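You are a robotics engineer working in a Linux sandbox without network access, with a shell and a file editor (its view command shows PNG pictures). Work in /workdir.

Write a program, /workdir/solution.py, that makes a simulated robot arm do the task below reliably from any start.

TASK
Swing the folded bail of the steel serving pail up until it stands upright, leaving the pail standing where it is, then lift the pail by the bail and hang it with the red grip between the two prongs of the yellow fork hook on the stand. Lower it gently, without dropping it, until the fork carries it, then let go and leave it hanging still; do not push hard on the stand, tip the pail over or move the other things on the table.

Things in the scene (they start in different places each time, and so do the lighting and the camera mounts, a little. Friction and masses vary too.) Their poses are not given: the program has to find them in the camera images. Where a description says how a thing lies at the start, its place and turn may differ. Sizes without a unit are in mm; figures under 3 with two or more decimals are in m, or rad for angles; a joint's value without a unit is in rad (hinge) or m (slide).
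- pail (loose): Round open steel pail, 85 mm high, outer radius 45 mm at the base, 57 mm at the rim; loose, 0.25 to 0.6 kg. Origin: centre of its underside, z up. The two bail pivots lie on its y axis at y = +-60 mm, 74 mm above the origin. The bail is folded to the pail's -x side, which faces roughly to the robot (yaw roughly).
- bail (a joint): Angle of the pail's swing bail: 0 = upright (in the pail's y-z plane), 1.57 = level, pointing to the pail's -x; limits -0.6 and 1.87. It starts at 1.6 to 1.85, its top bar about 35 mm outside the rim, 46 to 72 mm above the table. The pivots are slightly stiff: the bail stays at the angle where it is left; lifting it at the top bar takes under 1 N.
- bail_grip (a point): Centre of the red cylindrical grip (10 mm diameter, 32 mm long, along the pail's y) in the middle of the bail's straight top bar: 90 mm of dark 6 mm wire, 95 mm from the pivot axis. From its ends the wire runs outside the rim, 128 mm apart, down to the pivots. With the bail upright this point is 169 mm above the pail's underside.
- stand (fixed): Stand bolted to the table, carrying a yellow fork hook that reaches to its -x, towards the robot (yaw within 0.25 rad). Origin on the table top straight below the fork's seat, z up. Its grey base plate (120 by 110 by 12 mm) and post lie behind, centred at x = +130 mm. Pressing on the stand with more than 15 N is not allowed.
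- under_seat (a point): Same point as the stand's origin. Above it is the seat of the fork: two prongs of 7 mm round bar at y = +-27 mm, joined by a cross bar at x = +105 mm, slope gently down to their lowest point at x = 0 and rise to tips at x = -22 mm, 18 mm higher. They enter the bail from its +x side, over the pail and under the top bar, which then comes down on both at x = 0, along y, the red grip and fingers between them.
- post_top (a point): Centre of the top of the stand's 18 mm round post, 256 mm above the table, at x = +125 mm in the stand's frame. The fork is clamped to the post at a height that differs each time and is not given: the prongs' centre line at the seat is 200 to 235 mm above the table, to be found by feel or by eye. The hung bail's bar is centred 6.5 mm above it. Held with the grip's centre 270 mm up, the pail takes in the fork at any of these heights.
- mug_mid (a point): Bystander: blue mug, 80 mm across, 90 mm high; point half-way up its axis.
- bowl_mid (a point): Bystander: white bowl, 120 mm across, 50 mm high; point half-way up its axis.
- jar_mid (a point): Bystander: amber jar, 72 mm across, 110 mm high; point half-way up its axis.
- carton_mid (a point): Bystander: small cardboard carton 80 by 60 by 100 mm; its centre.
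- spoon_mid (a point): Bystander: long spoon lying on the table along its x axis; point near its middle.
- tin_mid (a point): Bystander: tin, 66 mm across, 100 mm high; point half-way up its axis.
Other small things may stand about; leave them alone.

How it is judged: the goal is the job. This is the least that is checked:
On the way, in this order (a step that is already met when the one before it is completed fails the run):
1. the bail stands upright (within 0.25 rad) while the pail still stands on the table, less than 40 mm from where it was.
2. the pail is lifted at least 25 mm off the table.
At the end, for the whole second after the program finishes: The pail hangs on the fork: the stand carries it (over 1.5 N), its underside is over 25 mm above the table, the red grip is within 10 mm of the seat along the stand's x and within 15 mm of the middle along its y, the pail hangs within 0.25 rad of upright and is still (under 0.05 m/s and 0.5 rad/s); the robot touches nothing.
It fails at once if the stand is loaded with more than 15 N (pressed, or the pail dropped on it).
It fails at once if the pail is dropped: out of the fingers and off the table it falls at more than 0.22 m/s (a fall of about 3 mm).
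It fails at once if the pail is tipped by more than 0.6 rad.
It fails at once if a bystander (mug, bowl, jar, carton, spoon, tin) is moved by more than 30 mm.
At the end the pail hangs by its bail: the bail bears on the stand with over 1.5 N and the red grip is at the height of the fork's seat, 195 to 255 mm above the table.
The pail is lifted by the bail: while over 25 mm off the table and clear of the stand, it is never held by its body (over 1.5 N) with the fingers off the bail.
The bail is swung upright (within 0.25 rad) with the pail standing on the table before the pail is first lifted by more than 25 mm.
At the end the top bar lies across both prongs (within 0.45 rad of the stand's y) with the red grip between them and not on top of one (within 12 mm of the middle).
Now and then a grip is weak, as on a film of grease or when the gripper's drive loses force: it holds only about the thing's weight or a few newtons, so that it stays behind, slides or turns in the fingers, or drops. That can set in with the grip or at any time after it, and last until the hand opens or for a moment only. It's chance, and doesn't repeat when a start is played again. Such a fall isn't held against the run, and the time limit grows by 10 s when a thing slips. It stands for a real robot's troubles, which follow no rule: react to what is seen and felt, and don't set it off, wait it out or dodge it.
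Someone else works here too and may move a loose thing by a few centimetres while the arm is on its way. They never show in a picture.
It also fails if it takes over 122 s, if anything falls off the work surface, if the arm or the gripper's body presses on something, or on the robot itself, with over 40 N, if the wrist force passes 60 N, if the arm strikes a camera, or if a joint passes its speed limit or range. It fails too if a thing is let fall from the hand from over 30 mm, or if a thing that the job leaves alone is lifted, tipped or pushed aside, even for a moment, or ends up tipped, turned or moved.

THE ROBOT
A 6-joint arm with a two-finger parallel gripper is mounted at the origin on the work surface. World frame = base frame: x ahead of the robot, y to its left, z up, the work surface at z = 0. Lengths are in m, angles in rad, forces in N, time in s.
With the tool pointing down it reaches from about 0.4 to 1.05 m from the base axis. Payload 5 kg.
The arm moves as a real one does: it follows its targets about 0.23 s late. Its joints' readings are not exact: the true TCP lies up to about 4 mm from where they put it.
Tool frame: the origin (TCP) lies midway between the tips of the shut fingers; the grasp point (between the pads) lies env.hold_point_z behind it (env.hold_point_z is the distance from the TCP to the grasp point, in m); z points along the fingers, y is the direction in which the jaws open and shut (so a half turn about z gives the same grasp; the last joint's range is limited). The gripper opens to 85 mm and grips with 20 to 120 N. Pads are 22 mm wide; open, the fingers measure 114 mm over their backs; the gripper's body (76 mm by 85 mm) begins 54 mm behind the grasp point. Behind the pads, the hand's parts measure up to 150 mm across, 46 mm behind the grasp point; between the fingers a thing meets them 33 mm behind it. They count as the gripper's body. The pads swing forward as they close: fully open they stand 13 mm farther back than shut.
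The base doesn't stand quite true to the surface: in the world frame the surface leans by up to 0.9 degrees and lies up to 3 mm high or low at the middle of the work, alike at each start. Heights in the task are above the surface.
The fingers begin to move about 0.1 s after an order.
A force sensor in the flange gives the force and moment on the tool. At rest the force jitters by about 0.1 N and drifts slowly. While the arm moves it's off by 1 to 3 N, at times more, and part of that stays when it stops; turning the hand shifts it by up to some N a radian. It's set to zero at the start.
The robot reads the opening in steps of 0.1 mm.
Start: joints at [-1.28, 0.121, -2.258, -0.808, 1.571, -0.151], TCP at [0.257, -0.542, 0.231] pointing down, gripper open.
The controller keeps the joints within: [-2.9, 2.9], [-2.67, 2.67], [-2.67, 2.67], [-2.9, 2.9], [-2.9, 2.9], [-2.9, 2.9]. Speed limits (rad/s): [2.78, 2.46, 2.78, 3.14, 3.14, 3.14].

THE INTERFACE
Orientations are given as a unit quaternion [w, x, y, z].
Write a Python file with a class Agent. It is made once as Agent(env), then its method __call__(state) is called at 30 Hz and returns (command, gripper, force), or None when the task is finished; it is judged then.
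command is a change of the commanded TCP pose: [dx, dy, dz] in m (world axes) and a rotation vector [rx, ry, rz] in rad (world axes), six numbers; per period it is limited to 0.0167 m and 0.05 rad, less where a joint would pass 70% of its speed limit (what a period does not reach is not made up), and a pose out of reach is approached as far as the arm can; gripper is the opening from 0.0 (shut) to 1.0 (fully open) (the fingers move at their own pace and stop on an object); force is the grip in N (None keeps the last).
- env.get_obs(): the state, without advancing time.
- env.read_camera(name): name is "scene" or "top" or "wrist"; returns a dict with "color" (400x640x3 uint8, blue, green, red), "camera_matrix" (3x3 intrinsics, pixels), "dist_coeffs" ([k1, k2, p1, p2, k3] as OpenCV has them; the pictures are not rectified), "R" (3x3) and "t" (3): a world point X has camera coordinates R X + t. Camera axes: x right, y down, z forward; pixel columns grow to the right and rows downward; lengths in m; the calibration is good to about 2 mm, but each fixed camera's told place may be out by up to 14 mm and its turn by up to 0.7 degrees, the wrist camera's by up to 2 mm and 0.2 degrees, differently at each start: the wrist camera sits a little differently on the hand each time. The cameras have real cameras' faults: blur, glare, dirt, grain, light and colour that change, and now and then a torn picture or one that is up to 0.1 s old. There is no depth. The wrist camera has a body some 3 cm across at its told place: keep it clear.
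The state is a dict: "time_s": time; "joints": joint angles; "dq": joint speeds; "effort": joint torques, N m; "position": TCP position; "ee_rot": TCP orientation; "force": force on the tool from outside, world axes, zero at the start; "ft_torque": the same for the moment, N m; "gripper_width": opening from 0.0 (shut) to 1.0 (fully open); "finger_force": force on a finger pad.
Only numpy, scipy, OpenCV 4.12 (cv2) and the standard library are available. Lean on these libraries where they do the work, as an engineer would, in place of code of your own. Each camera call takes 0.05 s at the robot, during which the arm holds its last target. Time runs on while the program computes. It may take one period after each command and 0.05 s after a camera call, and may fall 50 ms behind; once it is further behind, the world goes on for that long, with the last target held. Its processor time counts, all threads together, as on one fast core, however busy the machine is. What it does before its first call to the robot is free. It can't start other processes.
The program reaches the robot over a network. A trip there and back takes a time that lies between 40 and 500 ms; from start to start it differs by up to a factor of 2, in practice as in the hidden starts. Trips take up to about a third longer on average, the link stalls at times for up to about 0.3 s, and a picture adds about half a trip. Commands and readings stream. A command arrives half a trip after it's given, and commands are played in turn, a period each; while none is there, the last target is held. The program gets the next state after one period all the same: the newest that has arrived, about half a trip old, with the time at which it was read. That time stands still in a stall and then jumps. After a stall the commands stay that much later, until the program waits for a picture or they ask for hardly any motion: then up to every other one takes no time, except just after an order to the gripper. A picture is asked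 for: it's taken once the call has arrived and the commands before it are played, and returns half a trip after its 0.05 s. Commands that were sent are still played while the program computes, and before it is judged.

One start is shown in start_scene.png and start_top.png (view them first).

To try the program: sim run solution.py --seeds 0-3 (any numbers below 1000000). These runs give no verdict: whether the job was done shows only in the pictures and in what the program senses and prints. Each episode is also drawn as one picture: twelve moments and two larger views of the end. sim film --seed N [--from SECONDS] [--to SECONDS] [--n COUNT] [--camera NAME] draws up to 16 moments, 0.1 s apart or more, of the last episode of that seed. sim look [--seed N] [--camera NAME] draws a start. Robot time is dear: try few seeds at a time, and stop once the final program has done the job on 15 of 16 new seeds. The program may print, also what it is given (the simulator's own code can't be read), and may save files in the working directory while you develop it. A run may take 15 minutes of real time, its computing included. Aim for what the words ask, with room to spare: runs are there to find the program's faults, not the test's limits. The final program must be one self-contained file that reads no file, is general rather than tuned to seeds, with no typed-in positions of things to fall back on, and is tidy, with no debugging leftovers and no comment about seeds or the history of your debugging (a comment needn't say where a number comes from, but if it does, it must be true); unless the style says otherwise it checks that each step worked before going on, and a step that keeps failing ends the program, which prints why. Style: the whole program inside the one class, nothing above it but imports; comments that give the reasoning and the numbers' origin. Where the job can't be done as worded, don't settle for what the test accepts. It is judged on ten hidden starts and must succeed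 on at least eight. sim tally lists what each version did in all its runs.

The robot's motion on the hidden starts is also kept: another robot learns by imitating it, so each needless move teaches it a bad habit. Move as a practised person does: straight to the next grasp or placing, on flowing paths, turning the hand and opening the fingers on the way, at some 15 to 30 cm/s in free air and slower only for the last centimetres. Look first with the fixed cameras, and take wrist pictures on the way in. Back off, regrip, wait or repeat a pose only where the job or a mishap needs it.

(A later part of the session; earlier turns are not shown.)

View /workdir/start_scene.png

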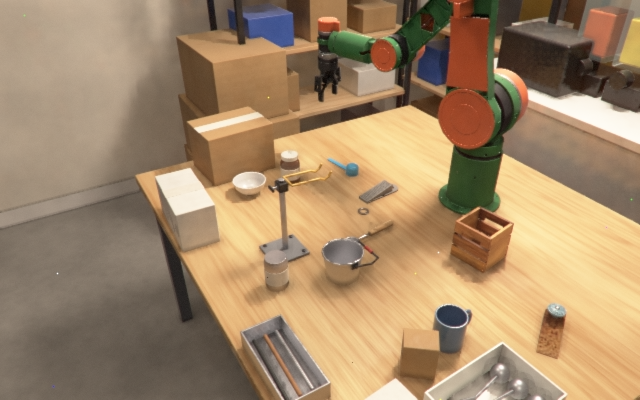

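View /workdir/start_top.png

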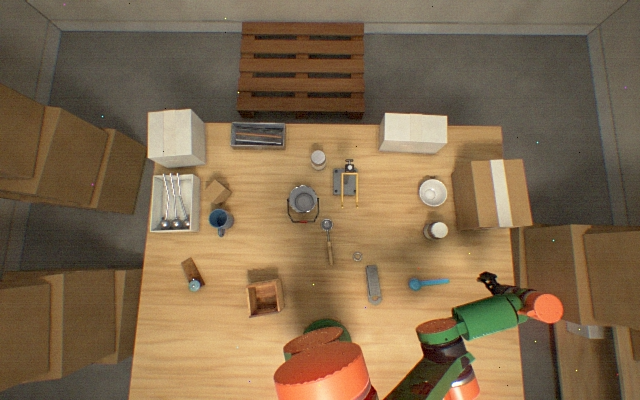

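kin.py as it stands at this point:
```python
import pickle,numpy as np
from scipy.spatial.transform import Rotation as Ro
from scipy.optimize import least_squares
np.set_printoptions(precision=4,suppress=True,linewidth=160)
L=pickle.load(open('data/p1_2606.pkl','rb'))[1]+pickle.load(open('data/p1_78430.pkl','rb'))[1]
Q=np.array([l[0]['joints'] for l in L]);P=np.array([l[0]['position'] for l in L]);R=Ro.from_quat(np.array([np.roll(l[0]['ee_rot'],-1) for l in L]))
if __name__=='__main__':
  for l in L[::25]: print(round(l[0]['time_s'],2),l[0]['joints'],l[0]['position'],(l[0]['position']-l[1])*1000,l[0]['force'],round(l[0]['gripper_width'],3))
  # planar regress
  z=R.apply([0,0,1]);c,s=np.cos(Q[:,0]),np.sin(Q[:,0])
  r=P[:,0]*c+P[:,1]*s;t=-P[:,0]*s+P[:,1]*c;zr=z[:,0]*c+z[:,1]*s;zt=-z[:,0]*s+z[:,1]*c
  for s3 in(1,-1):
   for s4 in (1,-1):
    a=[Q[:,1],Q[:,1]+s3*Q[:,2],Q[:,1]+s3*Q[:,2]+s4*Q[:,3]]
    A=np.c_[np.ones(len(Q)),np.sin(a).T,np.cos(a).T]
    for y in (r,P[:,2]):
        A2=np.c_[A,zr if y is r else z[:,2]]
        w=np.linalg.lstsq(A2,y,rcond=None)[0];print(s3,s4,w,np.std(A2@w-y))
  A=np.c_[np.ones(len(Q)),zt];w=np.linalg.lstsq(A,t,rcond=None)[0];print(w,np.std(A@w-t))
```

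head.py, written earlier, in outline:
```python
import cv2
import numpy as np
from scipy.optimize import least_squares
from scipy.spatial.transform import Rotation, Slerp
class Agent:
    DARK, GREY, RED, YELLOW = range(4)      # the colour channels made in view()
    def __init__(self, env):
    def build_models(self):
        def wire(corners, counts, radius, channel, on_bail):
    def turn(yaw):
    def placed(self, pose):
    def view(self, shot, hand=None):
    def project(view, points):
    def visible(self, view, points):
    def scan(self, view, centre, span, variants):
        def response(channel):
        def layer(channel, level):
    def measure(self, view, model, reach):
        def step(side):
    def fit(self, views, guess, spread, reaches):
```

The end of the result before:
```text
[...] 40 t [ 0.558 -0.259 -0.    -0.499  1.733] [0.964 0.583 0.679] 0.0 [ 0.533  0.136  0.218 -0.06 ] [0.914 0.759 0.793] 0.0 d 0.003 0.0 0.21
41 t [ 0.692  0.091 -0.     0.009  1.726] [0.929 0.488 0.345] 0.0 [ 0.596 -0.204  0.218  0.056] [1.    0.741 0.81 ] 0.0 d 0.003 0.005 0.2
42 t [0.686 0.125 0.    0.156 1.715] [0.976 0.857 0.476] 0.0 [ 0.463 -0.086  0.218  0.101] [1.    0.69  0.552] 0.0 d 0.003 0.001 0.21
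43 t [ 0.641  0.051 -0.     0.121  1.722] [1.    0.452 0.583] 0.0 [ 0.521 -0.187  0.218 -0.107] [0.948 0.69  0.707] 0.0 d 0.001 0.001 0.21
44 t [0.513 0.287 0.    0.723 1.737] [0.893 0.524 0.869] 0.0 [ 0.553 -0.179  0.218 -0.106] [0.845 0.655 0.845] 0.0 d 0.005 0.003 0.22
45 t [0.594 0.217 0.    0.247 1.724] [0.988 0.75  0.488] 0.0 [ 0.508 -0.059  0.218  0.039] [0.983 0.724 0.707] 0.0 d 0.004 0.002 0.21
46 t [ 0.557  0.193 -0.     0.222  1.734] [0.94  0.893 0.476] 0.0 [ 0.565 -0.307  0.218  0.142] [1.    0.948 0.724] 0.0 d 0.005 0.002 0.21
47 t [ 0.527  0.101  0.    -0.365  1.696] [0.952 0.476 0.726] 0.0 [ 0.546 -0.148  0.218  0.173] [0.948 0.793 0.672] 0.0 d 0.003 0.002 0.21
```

```bash
cd /workdir; cat > exp2.py <<'E'

    def joints(self, position, frame):
        axis = frame[..., 2]
        wrist = position - 0.2315 * axis
        rho = np.maximum(np.hypot(wrist[..., 0], wrist[..., 1]), 0.1)
        q1 = np.arctan2(wrist[..., 1], wrist[..., 0]) - np.arcsin(0.0903 / rho)
        c, s = np.cos(q1), np.sin(q1)
        pitch = np.arctan2(axis[..., 0] * c + axis[..., 1] * s, -axis[..., 2])
        r = np.sqrt(rho ** 2 - 0.0903 ** 2) - 0.2575 * np.cos(pitch)
        h = wrist[..., 2] - 0.3491 - 0.2575 * np.sin(pitch)
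        q3 = -np.arccos(np.clip((r * r + h * h - 0.4156 ** 2 - 0.4133 ** 2) / (2 * 0.4156 * 0.4133), -1, 1))
        q2 = np.arctan2(r, h) + np.arctan2(0.4133 * np.sin(q3), 0.4156 + 0.4133 * np.cos(q3))
        q5 = np.arccos(axis[..., 0] * s - axis[..., 1] * c)
        link = np.stack([np.cos(pitch) * c, np.cos(pitch) * s, np.sin(pitch)], -1)
        q6 = np.arctan2(-(link * frame[..., 1]).sum(-1), (link * frame[..., 0]).sum(-1))
        return np.stack([q1, q2, q3, np.pi / 2 - pitch - q2 + q3, q5, q6], -1), r
    def __call__(s,st):
        s.st=st
        if not hasattr(s,'g'):
            s.p=st['position'].copy();q=st['ee_rot'];s.R=Rotation.from_quat(np.r_[q[1:],q[0]]);s.g=s.run();s.grip=1;s.force=20;s.log=[];s.pics=[];s.tag=''
        s.log.append((st,s.p.copy(),s.R.as_rotvec(),s.grip,s.tag))
        try: c=next(s.g)
        except StopIteration:
            import pickle;pickle.dump((s.pics,s.log),open('data/p2.pkl','wb'));return None
        return c,s.grip,s.force
    def to(s,pn,Rn):
        c=np.r_[pn-s.p,(Rn*s.R.inv()).as_rotvec()];s.p,s.R=pn,Rn;return c
    def go(s,p,R,T,lin=False):
        p0,R0=s.p.copy(),s.R;rv=(R*R0.inv()).as_rotvec();n=int(T*30)
        for i in range(1,n+1):
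            u=i/n;u=u if lin else u*u*(3-2*u);yield s.to(p0+(p-p0)*u,Rotation.from_rotvec(rv*u)*R0)
    def wait(s,T):
        for i in range(int(T*30)): yield np.zeros(6)
    def pic(s):
        yield from s.wait(.35)
        c=s.env.read_camera('wrist');st=s.env.get_obs();s.pics.append((c,st))
        return s.view(c,(s.p,s.R.as_matrix(),st['gripper_width']*.085))
    def ori(s,yaw,tilt):
        return Rotation.from_euler('z',yaw)*Rotation.from_euler('y',-tilt)*Rotation.from_matrix([[0,-1,0],[-1,0,0],[0,0,-1]])
    def G(s,P,th): return P[:3]+s.turn(P[3])@[-.095*np.sin(th),0,.074+.095*np.cos(th)]
    def run(s):
        np.set_printoptions(precision=4,suppress=True)
        v=s.view(s.env.read_camera('top'))
        P=s.scan(v,[.6,0],[.22,.45],[[0,0,0,y,1.72] for y in np.arange(-.8,.81,.1)])[0]
        S=s.scan(v,[.6,0],[.22,.45],[[0,0,.218,y] for y in np.arange(-.3,.31,.075)])[0]
        R=s.ori(P[3],.3);z=R.apply([0,0,1]);s.grip=26/85
        yield from s.go(s.G(P,P[4])-.08*z,R,2.5);v=yield from s.pic()
        P=s.scan(v,P[:2],[.06,.06],[[0,0,0,P[3]+y,t] for y in np.arange(-.3,.31,.075) for t in(1.62,1.72,1.82)])[0]
        P,*o=s.fit([v],P,np.array([.02,.02,.01,.2,.2]),(8,4,2));print(P,o)
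        R=s.ori(P[3],.3);z=R.apply([0,0,1])
        yield from s.go(s.G(P,P[4])-.025*z,R,.8);yield from s.go(s.G(P,P[4])+.011*z,R,.7);yield from s.pic()
        s.tag='close'
        for w in [11,10.5,10,9.5,9,8.5,8,7,5,0,8,9,9.5,10,10.5]:
            s.grip=w/85;yield from s.wait(.7);print(w,s.st['gripper_width']*85,s.st['finger_force'],s.st['force'])
            if s.st['finger_force']>0 and w<10.1 and s.st['finger_force']<7: keep=w
        s.grip=locals().get('keep',0)/85;yield from s.wait(.5);s.tag='swing'
        for i in range(1,76):
            u=i/75;u=u*u*(3-2*u);R=s.ori(P[3],.3-.15*u)
            yield s.to(s.G(P,P[4]*(1-u))+R.apply([0,0,.011+.006*u]),R)
        s.tag='top';v=yield from s.pic();print(s.fit([v],np.r_[P[:4],0],np.array([.02,.02,.01,.2,.2]),(14,8,4,2)))
        s.grip=0;s.force=40;yield from s.wait(.6);s.tag='lift'
        yield from s.go(s.p+[0,0,.095],R,1.2);yield from s.wait(.5);s.tag='carry'
        T=s.turn(S[3]);R=s.ori(S[3],.15);d=R.apply([0,0,.017])
        yield from s.go(S[:3]*[1,1,0]+T@[-.1,-.2,.266]+d+[.04,0,0],R,2)
        yield from s.go(S[:3]*[1,1,0]+T@[-.06,0,.266]+d+[.02,0,0]*np.array(0),R,1.5)
        v=yield from s.pic()
        S=s.scan(v,S[:2],[.04,.04],[[0,0,h,S[3]+y] for y in np.arange(-.15,.16,.05) for h in np.arange(.195,.245,.01)])[0]
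        S,*o=s.fit([v],S,np.array([.02,.02,.02,.2]),(8,4,2));print(S,o)
        R=s.ori(S[3],.15);d=R.apply([0,0,.017])
        yield from s.go(S[:3]+[0,0,.045]+d,R,1.2);v=yield from s.pic();print(s.fit([v],S,np.array([.02,.02,.02,.2]),(8,4,2)))
        yield from s.go(S[:3]+[0,0,.0065+.006]+d,R,1.2);yield from s.wait(.8);s.tag='down';f0=s.st['force'][2]
        for i in range(300):
            yield s.to(s.p-[0,0,.0015/30],R)
            if s.st['force'][2]-f0>1.5: break
        s.tag='hold';print('gap',s.st['position']-d-S[:3]);yield from s.wait(1);yield from s.pic();s.grip=26/85;s.tag='open';yield from s.wait(.8)
        yield from s.go(s.p-R.apply([0,0,.07]),R,1);yield from s.pic()
E
cat head.py exp2.py > probe2.py; python3 - <<'E'
from probe2 import *
from kin import Q,P,R
print(abs(Agent(None).joints(P,R.as_matrix())[0]-Q).max(0))
E
sim run probe2.py --seeds 3
```

```text
[0.     0.0001 0.0002 0.0002 0.     0.0001]
seed 3: ran (36.33 s)
  peaks (forces smoothed over 0.04 s; joint_speed as a share of its limit): {'wrist_N': 5.7, 'joint_speed': 0.19}; upsets: ['pail was moved 25 mm at 2.1 s']
  printed:
    [ 0.607  -0.2125  0.0023  0.188   1.6473] [np.float64(0.6122448979591837), 30, array([0.0007, 0.0005, 0.0008, 0.0126, 0.0155])]
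    11 11.075878220140515 1.3691101223230362 [ 3.2597  0.4779 -0.3908]
    10.5 10.543384074941452 1.7577050859108567 [ 3.1861  0.1049 -0.06  ]
    10 10.117388758782202 4.487952925264835 [ 2.768  -0.1843 -0.2287]
    9.5 9.69139344262295 8.559326380491257 [ 2.8542 -0.7842 -0.0716]
    9 9.2653981264637 13.789333999156952 [ 2.4747 -0.8875 -0.1893]
    8.5 8.94590163934426 19.3865704536438 [ 2.7756 -0.7824 -0.0817]
    8 8.94590163934426 19.387073814868927 [ 2.4469 -1.0226  0.1369]
    7 8.94590163934426 19.387120306491852 [ 2.785  -0.5544  0.057 ]
    5 8.94590163934426 19.387867748737335 [ 2.6687 -0.7198 -0.3435]
    0 8.94590163934426 19.38824862241745 [ 2.5216 -0.7132 -0.5557]
    8 8.94590163934426 19.389002323150635 [ 2.652  -0.8239 -0.2733]
    9 9.052400468384075 17.413139641284943 [ 2.6762 -0.8698 -0.2984]
    9.5 9.584894613583138 10.064615607261658 [ 2.5751 -0.437  -0.2779]
    10 10.010889929742389 4.906482025980949 [ 2.6009 -0.0105 -0.2295]
    10.5 10.543384074941452 1.667077294550836 [ 2.6049  0.2738 -0.3089]
    (array([ 0.6086, -0.2108,  0.0021,  0.1756,  0.0249]), np.float64(0.3541666666666667), 17, array([0.0011, 0.0008, 0.0028, 0.1881, 0.0273]))
    [ 0.5513  0.1566  0.2116 -0.1711] [np.float64(0.7142857142857143), 30, array([0.0016, 0.0003, 0.0013, 0.0049])]
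    (array([ 0.5456,  0.1551,  0.2192, -0.1688]), np.float64(0.5882352941176471), 20, array([0.0075, 0.0066, 0.032 , 0.0062]))
    gap [ 0.0002 -0.0001  0.0125]
seed 3 drawn, picture: /workdir/pics/film_51_3.png
1 run
```

```bash
cd /workdir; python3 - <<'E'
import pickle,numpy as np,cv2
np.set_printoptions(precision=2,suppress=True,linewidth=160)
P,L=pickle.load(open('data/p2.pkl','rb'))
I=[p[0]['color'] for p in P];I+=[I[0]*0]*(9-len(I))
cv2.imwrite('m.png',np.vstack([np.hstack(I[i:i+3]) for i in range(0,9,3)]))
for i,l in enumerate(L):
    if l[4] in('swing','lift','open','top') and i%5==0 or l[4] in('down','hold') and i%2==0 or l[4]=='carry' and i%10==0: print(l[4],round(l[0]['time_s'],2),l[0]['position']*1e3,l[1]*1e3,l[0]['force'],round(l[0]['gripper_width']*85,2),round(l[0]['finger_force'],1))
E
```

View /workdir/m.png

View /workdir/pics/film_51_3.png

```text
swing 16.76 [ 517.29 -229.73   58.79] [ 517.04 -229.63   60.43] [ 2.81  0.06 -0.18] 10.12 4.4
swing 16.93 [ 517.29 -229.73   58.79] [ 516.9  -229.66   65.82] [ 2.65  0.16 -0.36] 10.12 4.4
swing 17.09 [ 517.25 -229.83   58.96] [ 517.32 -229.58   74.13] [ 3.17  0.46 -0.41] 10.12 4.2
swing 17.26 [ 517.32 -230.07   63.23] [ 519.   -229.26   84.72] [ 3.27 -0.93 -2.49] 10.12 3.7
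swing 17.43 [ 517.32 -229.85   71.04] [ 522.56 -228.58   96.79] [ 1.5  -1.31 -2.1 ] 10.12 3.9
swing 17.59 [ 518.64 -229.68   80.72] [ 528.42 -227.46  109.4 ] [ 2.78 -0.53 -2.39] 10.12 4.0
swing 17.76 [ 521.16 -229.33   91.89] [ 536.68 -225.89  121.57] [-0.87 -1.82 -0.91] 10.12 4.3
swing 17.93 [ 524.66 -227.55  103.5 ] [ 547.03 -223.92  132.39] [-1.53 -1.72 -0.74] 10.12 5.3
swing 18.08 [ 531.46 -226.4   115.48] [ 558.84 -221.68  141.18] [-3.12 -1.57  0.24] 10.12 4.4
swing 18.26 [ 541.38 -224.77  127.89] [ 571.21 -219.32  147.58] [-2.35 -1.96  0.79] 10.12 3.7
swing 18.43 [ 552.49 -222.78  137.9 ] [ 583.18 -217.05  151.65] [-4.19 -2.65  2.34] 10.12 3.5
swing 18.59 [ 564.6  -220.59  145.67] [ 593.76 -215.03  153.74] [-2.23 -2.49  3.53] 10.12 3.8
swing 18.76 [ 576.81 -218.27  150.9 ] [ 602.13 -213.44  154.48] [-2.51 -3.01  2.83] 10.12 3.9
swing 18.93 [ 588.64 -216.35  153.7 ] [ 607.58 -212.4   154.54] [-0.56 -3.18  2.8 ] 10.12 3.0
swing 19.09 [ 597.91 -214.43  154.44] [ 609.52 -212.03  154.48] [-0.78 -2.72  1.86] 10.01 2.8
top 19.26 [ 604.41 -213.02  154.22] [ 609.52 -212.03  154.48] [-0.72 -2.88  2.82] 10.01 2.1
top 19.43 [ 607.88 -212.31  154.25] [ 609.52 -212.03  154.48] [-0.84 -2.79  1.01] 10.01 1.4
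top 19.93 [ 609.35 -212.1   154.58] [ 609.52 -212.03  154.48] [-0.24 -1.29 -1.61] 10.01 1.0
top 20.1 [ 609.47 -212.11  154.64] [ 609.52 -212.03  154.48] [ 0.47 -1.45 -0.86] 8.31 38.9
top 20.27 [ 609.51 -212.1   154.66] [ 609.52 -212.03  154.48] [-0.42 -1.48 -1.99] 8.31 38.9
lift 20.43 [ 609.51 -212.1   154.66] [ 609.52 -212.03  155.32] [-0.28 -1.32 -1.67] 8.31 38.9
lift 20.6 [ 609.51 -212.1   154.66] [ 609.52 -212.03  163.86] [-0.29 -1.43 -1.87] 8.31 38.9
lift 20.77 [ 609.43 -212.05  154.61] [ 609.52 -212.03  179.11] [-0.32 -2.24  1.19] 8.31 39.2
lift 20.93 [ 608.53 -211.55  158.01] [ 609.52 -212.03  198.02] [ 0.88 -0.27 -5.88] 8.31 38.8
lift 21.1 [ 609.04 -211.83  172.17] [ 609.52 -212.03  217.55] [-0.69 -0.55 -6.16] 8.31 38.8
lift 21.26 [ 609.93 -212.32  190.32] [ 609.52 -212.03  234.63] [-0.09  0.13 -6.43] 8.31 38.8
lift 21.43 [ 610.07 -212.4   210.56] [ 609.52 -212.03  246.22] [-0.15  0.73 -6.11] 8.31 38.8
lift 21.59 [ 610.19 -212.47  228.22] [ 609.52 -212.03  249.48] [-0.85 -0.7  -5.45] 8.31 38.8
lift 21.76 [ 610.24 -212.5   242.16] [ 609.52 -212.03  249.48] [ 0.45 -0.49 -5.27] 8.31 38.8
lift 21.93 [ 609.88 -212.3   247.92] [ 609.52 -212.03  249.48] [-0.07 -0.71 -5.27] 8.31 38.8
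carry 22.26 [ 609.28 -211.96  248.19] [ 605.6  -207.08  249.47] [ 0.07 -0.37 -5.89] 8.31 38.8
carry 22.6 [ 608.1  -209.63  250.53] [ 585.   -181.01  249.43] [ 0.76 -1.82 -5.11] 8.31 38.9
carry 22.93 [ 590.05 -187.31  249.77] [ 553.53 -141.19  249.36] [ 1.62 -1.85 -5.07] 8.31 38.8
carry 23.27 [ 561.03 -150.33  249.95] [518.95 -97.44 249.29] [ 0.39 -1.21 -6.09] 8.31 38.8
carry 23.6 [ 526.95 -107.17  250.03] [489.03 -59.58 249.23] [ 1.4  -1.39 -6.1 ] 8.31 38.9
carry 23.93 [495.89 -67.73 250.57] [471.53 -37.44 249.19] [ 1.57 -0.08 -4.8 ] 8.31 38.9
carry 24.26 [475.73 -42.32 250.53] [471.18 -25.87 249.19] [ 0.25 -0.11 -5.71] 8.31 38.9
carry 24.59 [471.26 -30.75 249.47] [478.27  20.3  249.19] [ 0.71 -1.74 -4.56] 8.31 38.9
carry 24.93 [476.15   9.07 248.64] [487.87  82.89 249.19] [ 1.09 -1.76 -5.66] 8.31 38.9
carry 25.26 [485.01  66.84 248.52] [496.12 136.64 249.19] [ 1.19 -2.52 -6.45] 8.31 38.9
carry 25.6 [493.64 125.1  248.12] [499.19 156.59 249.19] [ 0.3  -1.27 -5.8 ] 8.31 38.9
carry 26.27 [499.25 155.68 249.8 ] [499.31 156.59 249.17] [ 0.16 -0.58 -6.3 ] 8.31 38.9
carry 26.61 [499.34 156.36 249.42] [511.36 156.49 247.1 ] [ 0.14 -1.01 -6.09] 8.31 38.9
carry 26.94 [508.14 157.1  248.28] [533.23 156.32 243.33] [ 0.35 -0.42 -5.99] 8.31 38.9
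carry 27.27 [528.19 156.3  244.04] [550.89 156.18 240.3 ] [-1.84 -0.48 -5.79] 8.31 38.9
carry 27.61 [547.06 156.11 240.93] [553.76 156.15 239.8 ] [ 1.49 -1.46 -6.44] 8.31 38.9
carry 28.28 [553.7  156.08 240.21] [553.76 156.15 238.1 ] [-0.03 -1.79 -5.72] 8.31 38.9
carry 28.62 [554.26 156.14 239.8 ] [553.76 156.15 227.58] [ 0.13 -1.15 -6.07] 8.31 38.9
carry 28.95 [554.18 156.12 230.58] [553.76 156.15 214.55] [ 0.37 -1.87 -5.51] 8.31 38.9
carry 29.28 [553.81 156.07 217.46] [553.76 156.15 207.38] [-0.33 -0.78 -4.94] 8.31 38.9
carry 29.62 [553.64 156.05 208.62] [553.76 156.15 207.3 ] [ 0.7  -0.19 -5.41] 8.31 38.9
carry 29.95 [553.98 156.1  208.28] [553.76 156.15 207.3 ] [ 0.81 -0.61 -4.71] 8.31 38.9
down 30.15 [553.83 156.08 207.76] [553.76 156.15 207.25] [ 0.33 -0.87 -4.59] 8.31 38.9
down 30.22 [553.8  156.07 207.64] [553.76 156.15 207.15] [ 0.52 -0.85 -4.27] 8.31 38.9
down 30.28 [553.8  156.07 207.59] [553.76 156.15 207.05] [ 0.74 -0.93 -4.03] 8.31 38.9
down 30.35 [553.8  156.07 207.58] [553.76 156.15 206.95] [ 0.66 -1.03 -4.21] 8.31 38.9
down 30.42 [553.81 156.07 207.59] [553.76 156.15 206.85] [ 0.68 -0.96 -4.4 ] 8.31 38.9
down 30.48 [553.82 156.07 207.61] [553.76 156.15 206.75] [ 0.57 -1.21 -4.5 ] 8.31 38.9
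down 30.55 [553.84 156.08 207.59] [553.76 156.15 206.65] [ 0.59 -1.44 -4.58] 8.31 38.9
down 30.62 [553.86 156.08 207.52] [553.76 156.15 206.55] [ 0.24 -1.12 -4.3 ] 8.31 38.9
down 30.68 [553.88 156.08 207.42] [553.76 156.15 206.45] [ 0.34 -1.   -3.83] 8.31 38.9
down 30.75 [553.9  156.08 207.32] [553.76 156.15 206.35] [ 0.28 -1.08 -3.14] 8.31 38.9
hold 30.82 [553.89 156.07 207.21] [553.76 156.15 206.3 ] [ 0.61 -0.75 -2.64] 8.31 39.0
hold 30.88 [553.87 156.03 207.1 ] [553.76 156.15 206.3 ] [ 0.74 -0.81 -1.73] 8.31 39.0
hold 30.94 [553.87 156.02 207.03] [553.76 156.15 206.3 ] [ 0.43 -0.74 -1.25] 8.31 39.1
hold 31.02 [553.9  156.02 206.96] [553.76 156.15 206.3 ] [ 0.05 -0.69 -0.56] 8.31 39.2
hold 31.08 [553.93 156.03 206.91] [553.76 156.15 206.3 ] [ 0.02 -0.93  0.3 ] 8.31 39.2
hold 31.14 [553.95 156.03 206.87] [553.76 156.15 206.3 ] [-0.34 -1.16  1.15] 8.31 39.3
hold 31.22 [553.97 156.03 206.83] [553.76 156.15 206.3 ] [-0.66 -0.99  2.19] 8.31 39.4
hold 31.28 [553.98 156.03 206.81] [553.76 156.15 206.3 ] [-0.73 -1.17  2.47] 8.31 39.4
hold 31.35 [553.97 156.03 206.8 ] [553.76 156.15 206.3 ] [-0.7  -1.31  2.29] 8.31 39.5
hold 31.42 [553.97 156.03 206.79] [553.76 156.15 206.3 ] [-0.59 -1.21  2.62] 8.31 39.5
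hold 31.48 [553.97 156.03 206.78] [553.76 156.15 206.3 ] [-0.43 -1.21  2.7 ] 8.31 39.5
hold 31.55 [553.97 156.03 206.77] [553.76 156.15 206.3 ] [-0.22 -0.88  3.09] 8.31 39.5
hold 31.62 [553.93 156.02 206.74] [553.76 156.15 206.3 ] [ 0.6  -1.05  4.11] 8.31 39.6
hold 31.68 [553.92 156.02 206.73] [553.76 156.15 206.3 ] [ 0.62 -1.1   4.13] 8.31 39.6
hold 31.75 [553.91 156.02 206.72] [553.76 156.15 206.3 ] [ 0.81 -1.17  4.25] 8.31 39.6
hold 31.82 [553.91 156.02 206.71] [553.76 156.15 206.3 ] [ 0.58 -1.25  4.59] 8.31 39.6
hold 31.88 [553.91 156.02 206.71] [553.76 156.15 206.3 ] [ 0.82 -1.1   4.63] 8.31 39.6
hold 31.94 [553.91 156.02 206.7 ] [553.76 156.15 206.3 ] [ 0.92 -1.32  4.87] 8.31 39.6
hold 32.02 [553.91 156.02 206.69] [553.76 156.15 206.3 ] [ 0.67 -1.1   4.88] 8.31 39.7
hold 32.08 [553.91 156.02 206.69] [553.76 156.15 206.3 ] [ 0.77 -1.12  4.95] 8.31 39.7
open 32.62 [553.91 156.02 206.67] [553.76 156.15 206.3 ] [ 0.73 -1.32  5.41] 8.31 39.7
open 32.79 [553.72 156.   206.47] [553.76 156.15 206.3 ] [ 0.56 -0.91  1.18] 12.99 0.0
open 32.96 [553.32 155.94 205.97] [553.76 156.15 206.3 ] [ 0.93 -0.81  0.18] 25.99 0.0
open 33.12 [553.32 155.94 205.95] [553.76 156.15 206.3 ] [ 0.68 -0.78  0.09] 25.99 0.0
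open 33.29 [553.32 155.94 205.96] [553.72 156.16 206.53] [ 0.87 -0.88  0.09] 25.99 0.0
open 33.46 [553.32 155.94 205.96] [552.68 156.34 213.5 ] [ 0.78 -1.02  0.08] 25.99 0.0
open 33.62 [553.09 155.91 205.65] [550.61 156.7  227.39] [ 0.87 -0.77 -0.48] 25.99 0.0
open 33.79 [551.56 155.7  207.74] [548.09 157.13 244.37] [ 0.83 -0.62 -1.97] 25.99 0.0
open 33.96 [550.12 155.89 220.06] [545.67 157.55 260.57] [ 0.41 -1.2  -1.6 ] 25.99 0.0
open 34.12 [549.23 156.72 238.21] [543.95 157.85 272.15] [ 0.65 -1.94 -0.48] 25.99 0.0
open 34.29 [546.98 157.15 254.96] [543.45 157.94 275.52] [ 0.89 -1.18 -1.73] 25.99 0.0
open 34.46 [545.27 157.57 269.05] [543.45 157.94 275.52] [ 0.08 -0.6  -1.22] 25.99 0.0
```

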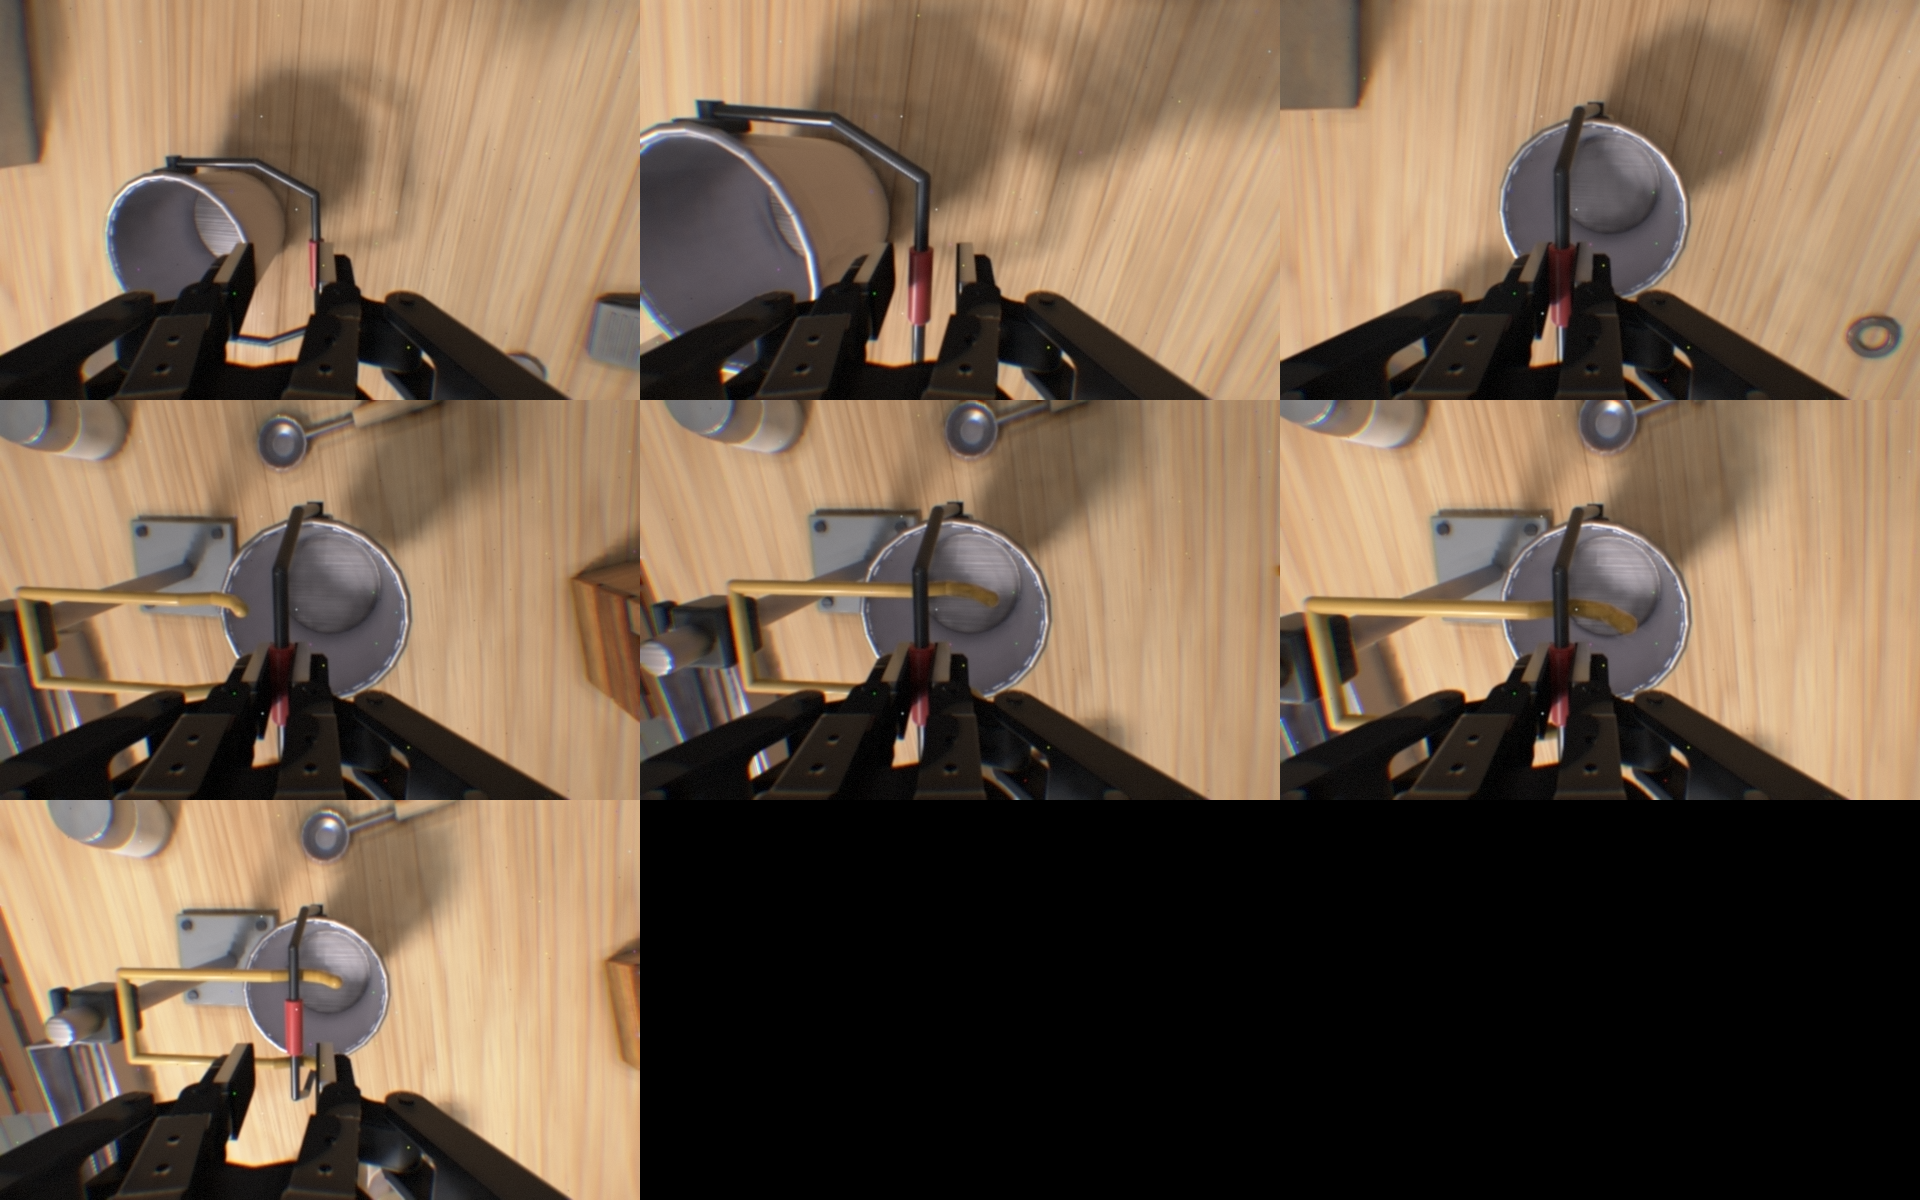

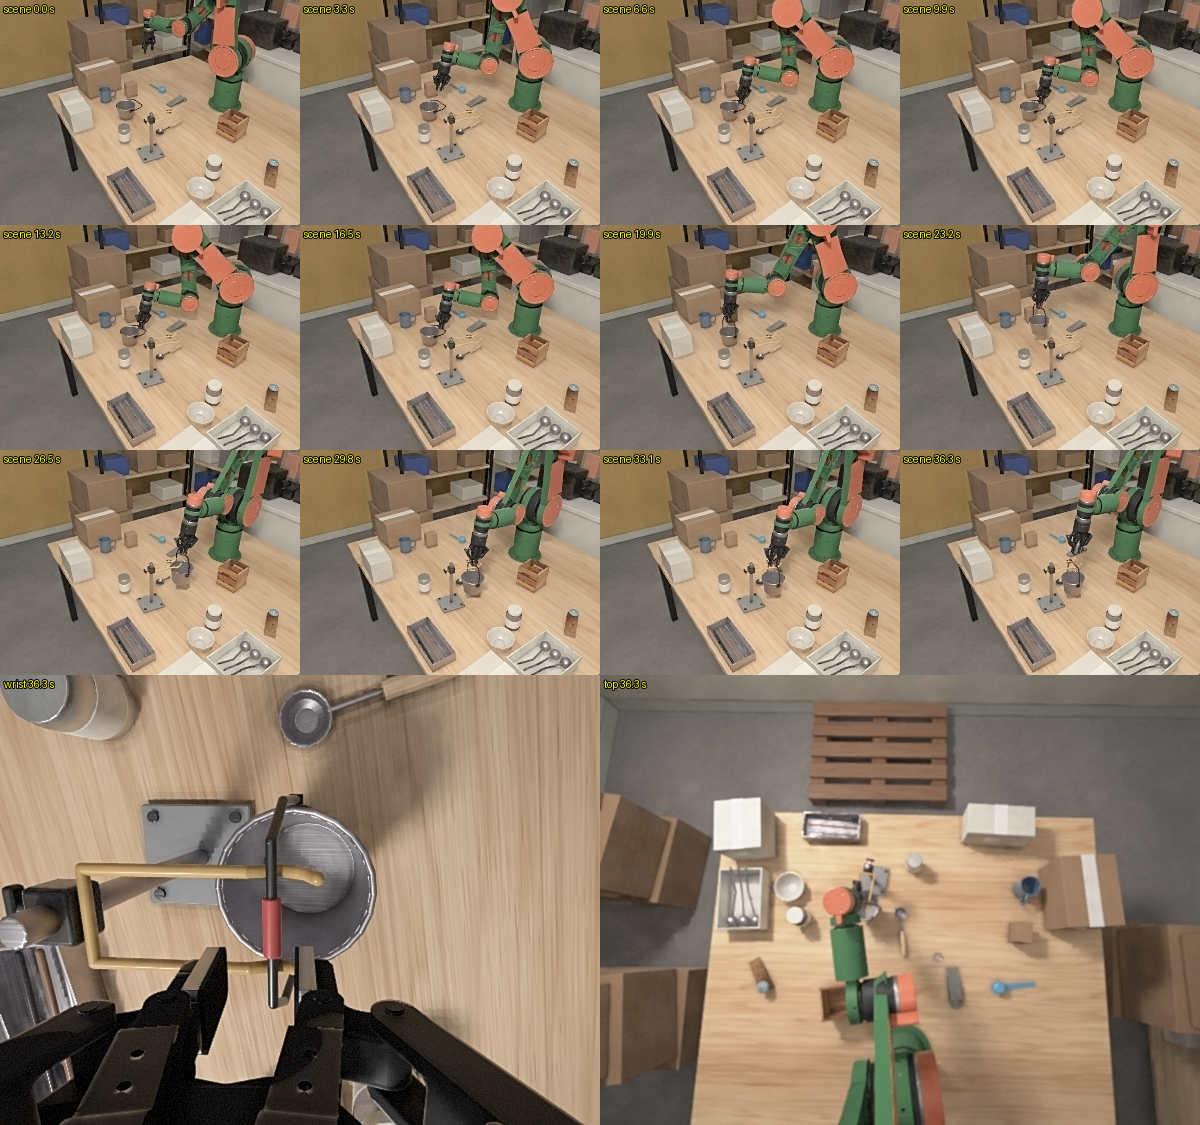

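```bash
cd /workdir; cat > dbg.py <<'E'
import cv2,numpy as np
from scipy.spatial.transform import Rotation
def mk(A,c,st): return A.view(c,(st['position'],Rotation.from_quat(np.roll(st['ee_rot'],-1)).as_matrix(),st['gripper_width']*.085))
def draw(A,v,*poses,s=1.5):
    I=cv2.resize(v['color'],None,fx=s,fy=s)
    for pose in poses:
        M=A.placed(pose);at,ac,f,seen=A.measure(v,M,2)[:4];uv=A.project(v,M[:,:3]);e=abs(((uv-at)*ac).sum(1))
        for u,k,vi,ee in zip(uv,f,seen,e):
            cv2.circle(I,tuple(np.round(u*s+.25).astype(int)),2,((0,255,0) if ee<1 else (0,255,255)) if k else (0,0,255) if vi else (255,0,0),-1)
    return I
E
cat > t2.py <<'E'
from head import *
from dbg import *
import pickle
np.set_printoptions(precision=4,suppress=True,linewidth=160)
A=Agent(None);P,L=pickle.load(open('data/p2.pkl','rb'));V=[mk(A,*p) for p in P]
sp=np.array([.02,.02,.01,.2,.2]);o=[]
p0=[ 0.607,-0.2125,0.0023,0.188,1.6473]
for vs in([V[0]],[V[1]],V[:2]): r=A.fit(vs,p0,sp,(8,4,2,2));print(r)
o+=[draw(A,V[0],r[0]),draw(A,V[1],r[0])]
r=A.fit([V[2]],np.r_[r[0][:4],0],sp,(14,8,4,2));print(r,P[2][1]['position']);o+=[draw(A,V[2],r[0])]
S=[ 0.5513,0.1566,0.2116,-0.1711]
for vs in([V[3]],[V[4]],[V[5]],[V[6]],V[3:7]): r=A.fit(vs,S,sp[:4],(8,4,2,2));print(r)
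S=r[0]
q=A.fit([V[6]],np.r_[S[:2],S[2]+.0065-.169,S[3],0],sp,(8,4,2,2));print(q)
o+=[draw(A,V[3],S),draw(A,V[4],S),draw(A,V[6],S,q[0])]
cv2.imwrite('m.png',np.vstack([np.hstack(o[i:i+2]) for i in(0,2,4)]))
E
python3 t2.py
```

View /workdir/m.png

```text
(array([ 0.6069, -0.2124,  0.0024,  0.1937,  1.6487]), np.float64(0.6041666666666666), 29, array([0.0007, 0.0005, 0.0008, 0.0114, 0.0183]))
(array([ 0.6083, -0.2137,  0.0017,  0.1574,  1.6452]), np.float64(0.4897959183673469), 24, array([0.0006, 0.0007, 0.0009, 0.0073, 0.012 ]))
(array([ 0.6078, -0.2132,  0.0018,  0.1663,  1.64  ]), np.float64(0.4897959183673469), 48, array([0.0003, 0.0004, 0.0004, 0.0064, 0.0078]))
(array([ 0.6078, -0.2132,  0.0018,  0.1663,  0.    ]), np.float64(0.3137254901960784), 16, array([0.0003, 0.0006, 0.0021, 0.1337, 0.1805])) [ 0.6091 -0.2121  0.1545]
(array([ 0.5472,  0.1561,  0.2149, -0.1706]), np.float64(0.8048780487804879), 33, array([0.001 , 0.0003, 0.001 , 0.0056]))
(array([ 0.5477,  0.1554,  0.2167, -0.1694]), np.float64(0.6764705882352942), 23, array([0.0051, 0.0056, 0.0263, 0.0057]))
(array([ 0.5486,  0.1578,  0.2069, -0.1664]), np.float64(0.6666666666666666), 22, array([0.0011, 0.0003, 0.0011, 0.0037]))
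(array([ 0.5506,  0.1564,  0.212 , -0.1728]), np.float64(0.7755102040816326), 38, array([0.0011, 0.0004, 0.0013, 0.0069]))
(array([ 0.5505,  0.1563,  0.2123, -0.1717]), np.float64(0.6687898089171974), 105, array([0.0007, 0.0002, 0.0007, 0.003 ]))
(array([ 0.5548,  0.1591,  0.0502, -0.1858, -0.0243]), np.float64(0.5384615384615384), 42, array([0.0003, 0.0003, 0.0009, 0.0107, 0.0053]))
```

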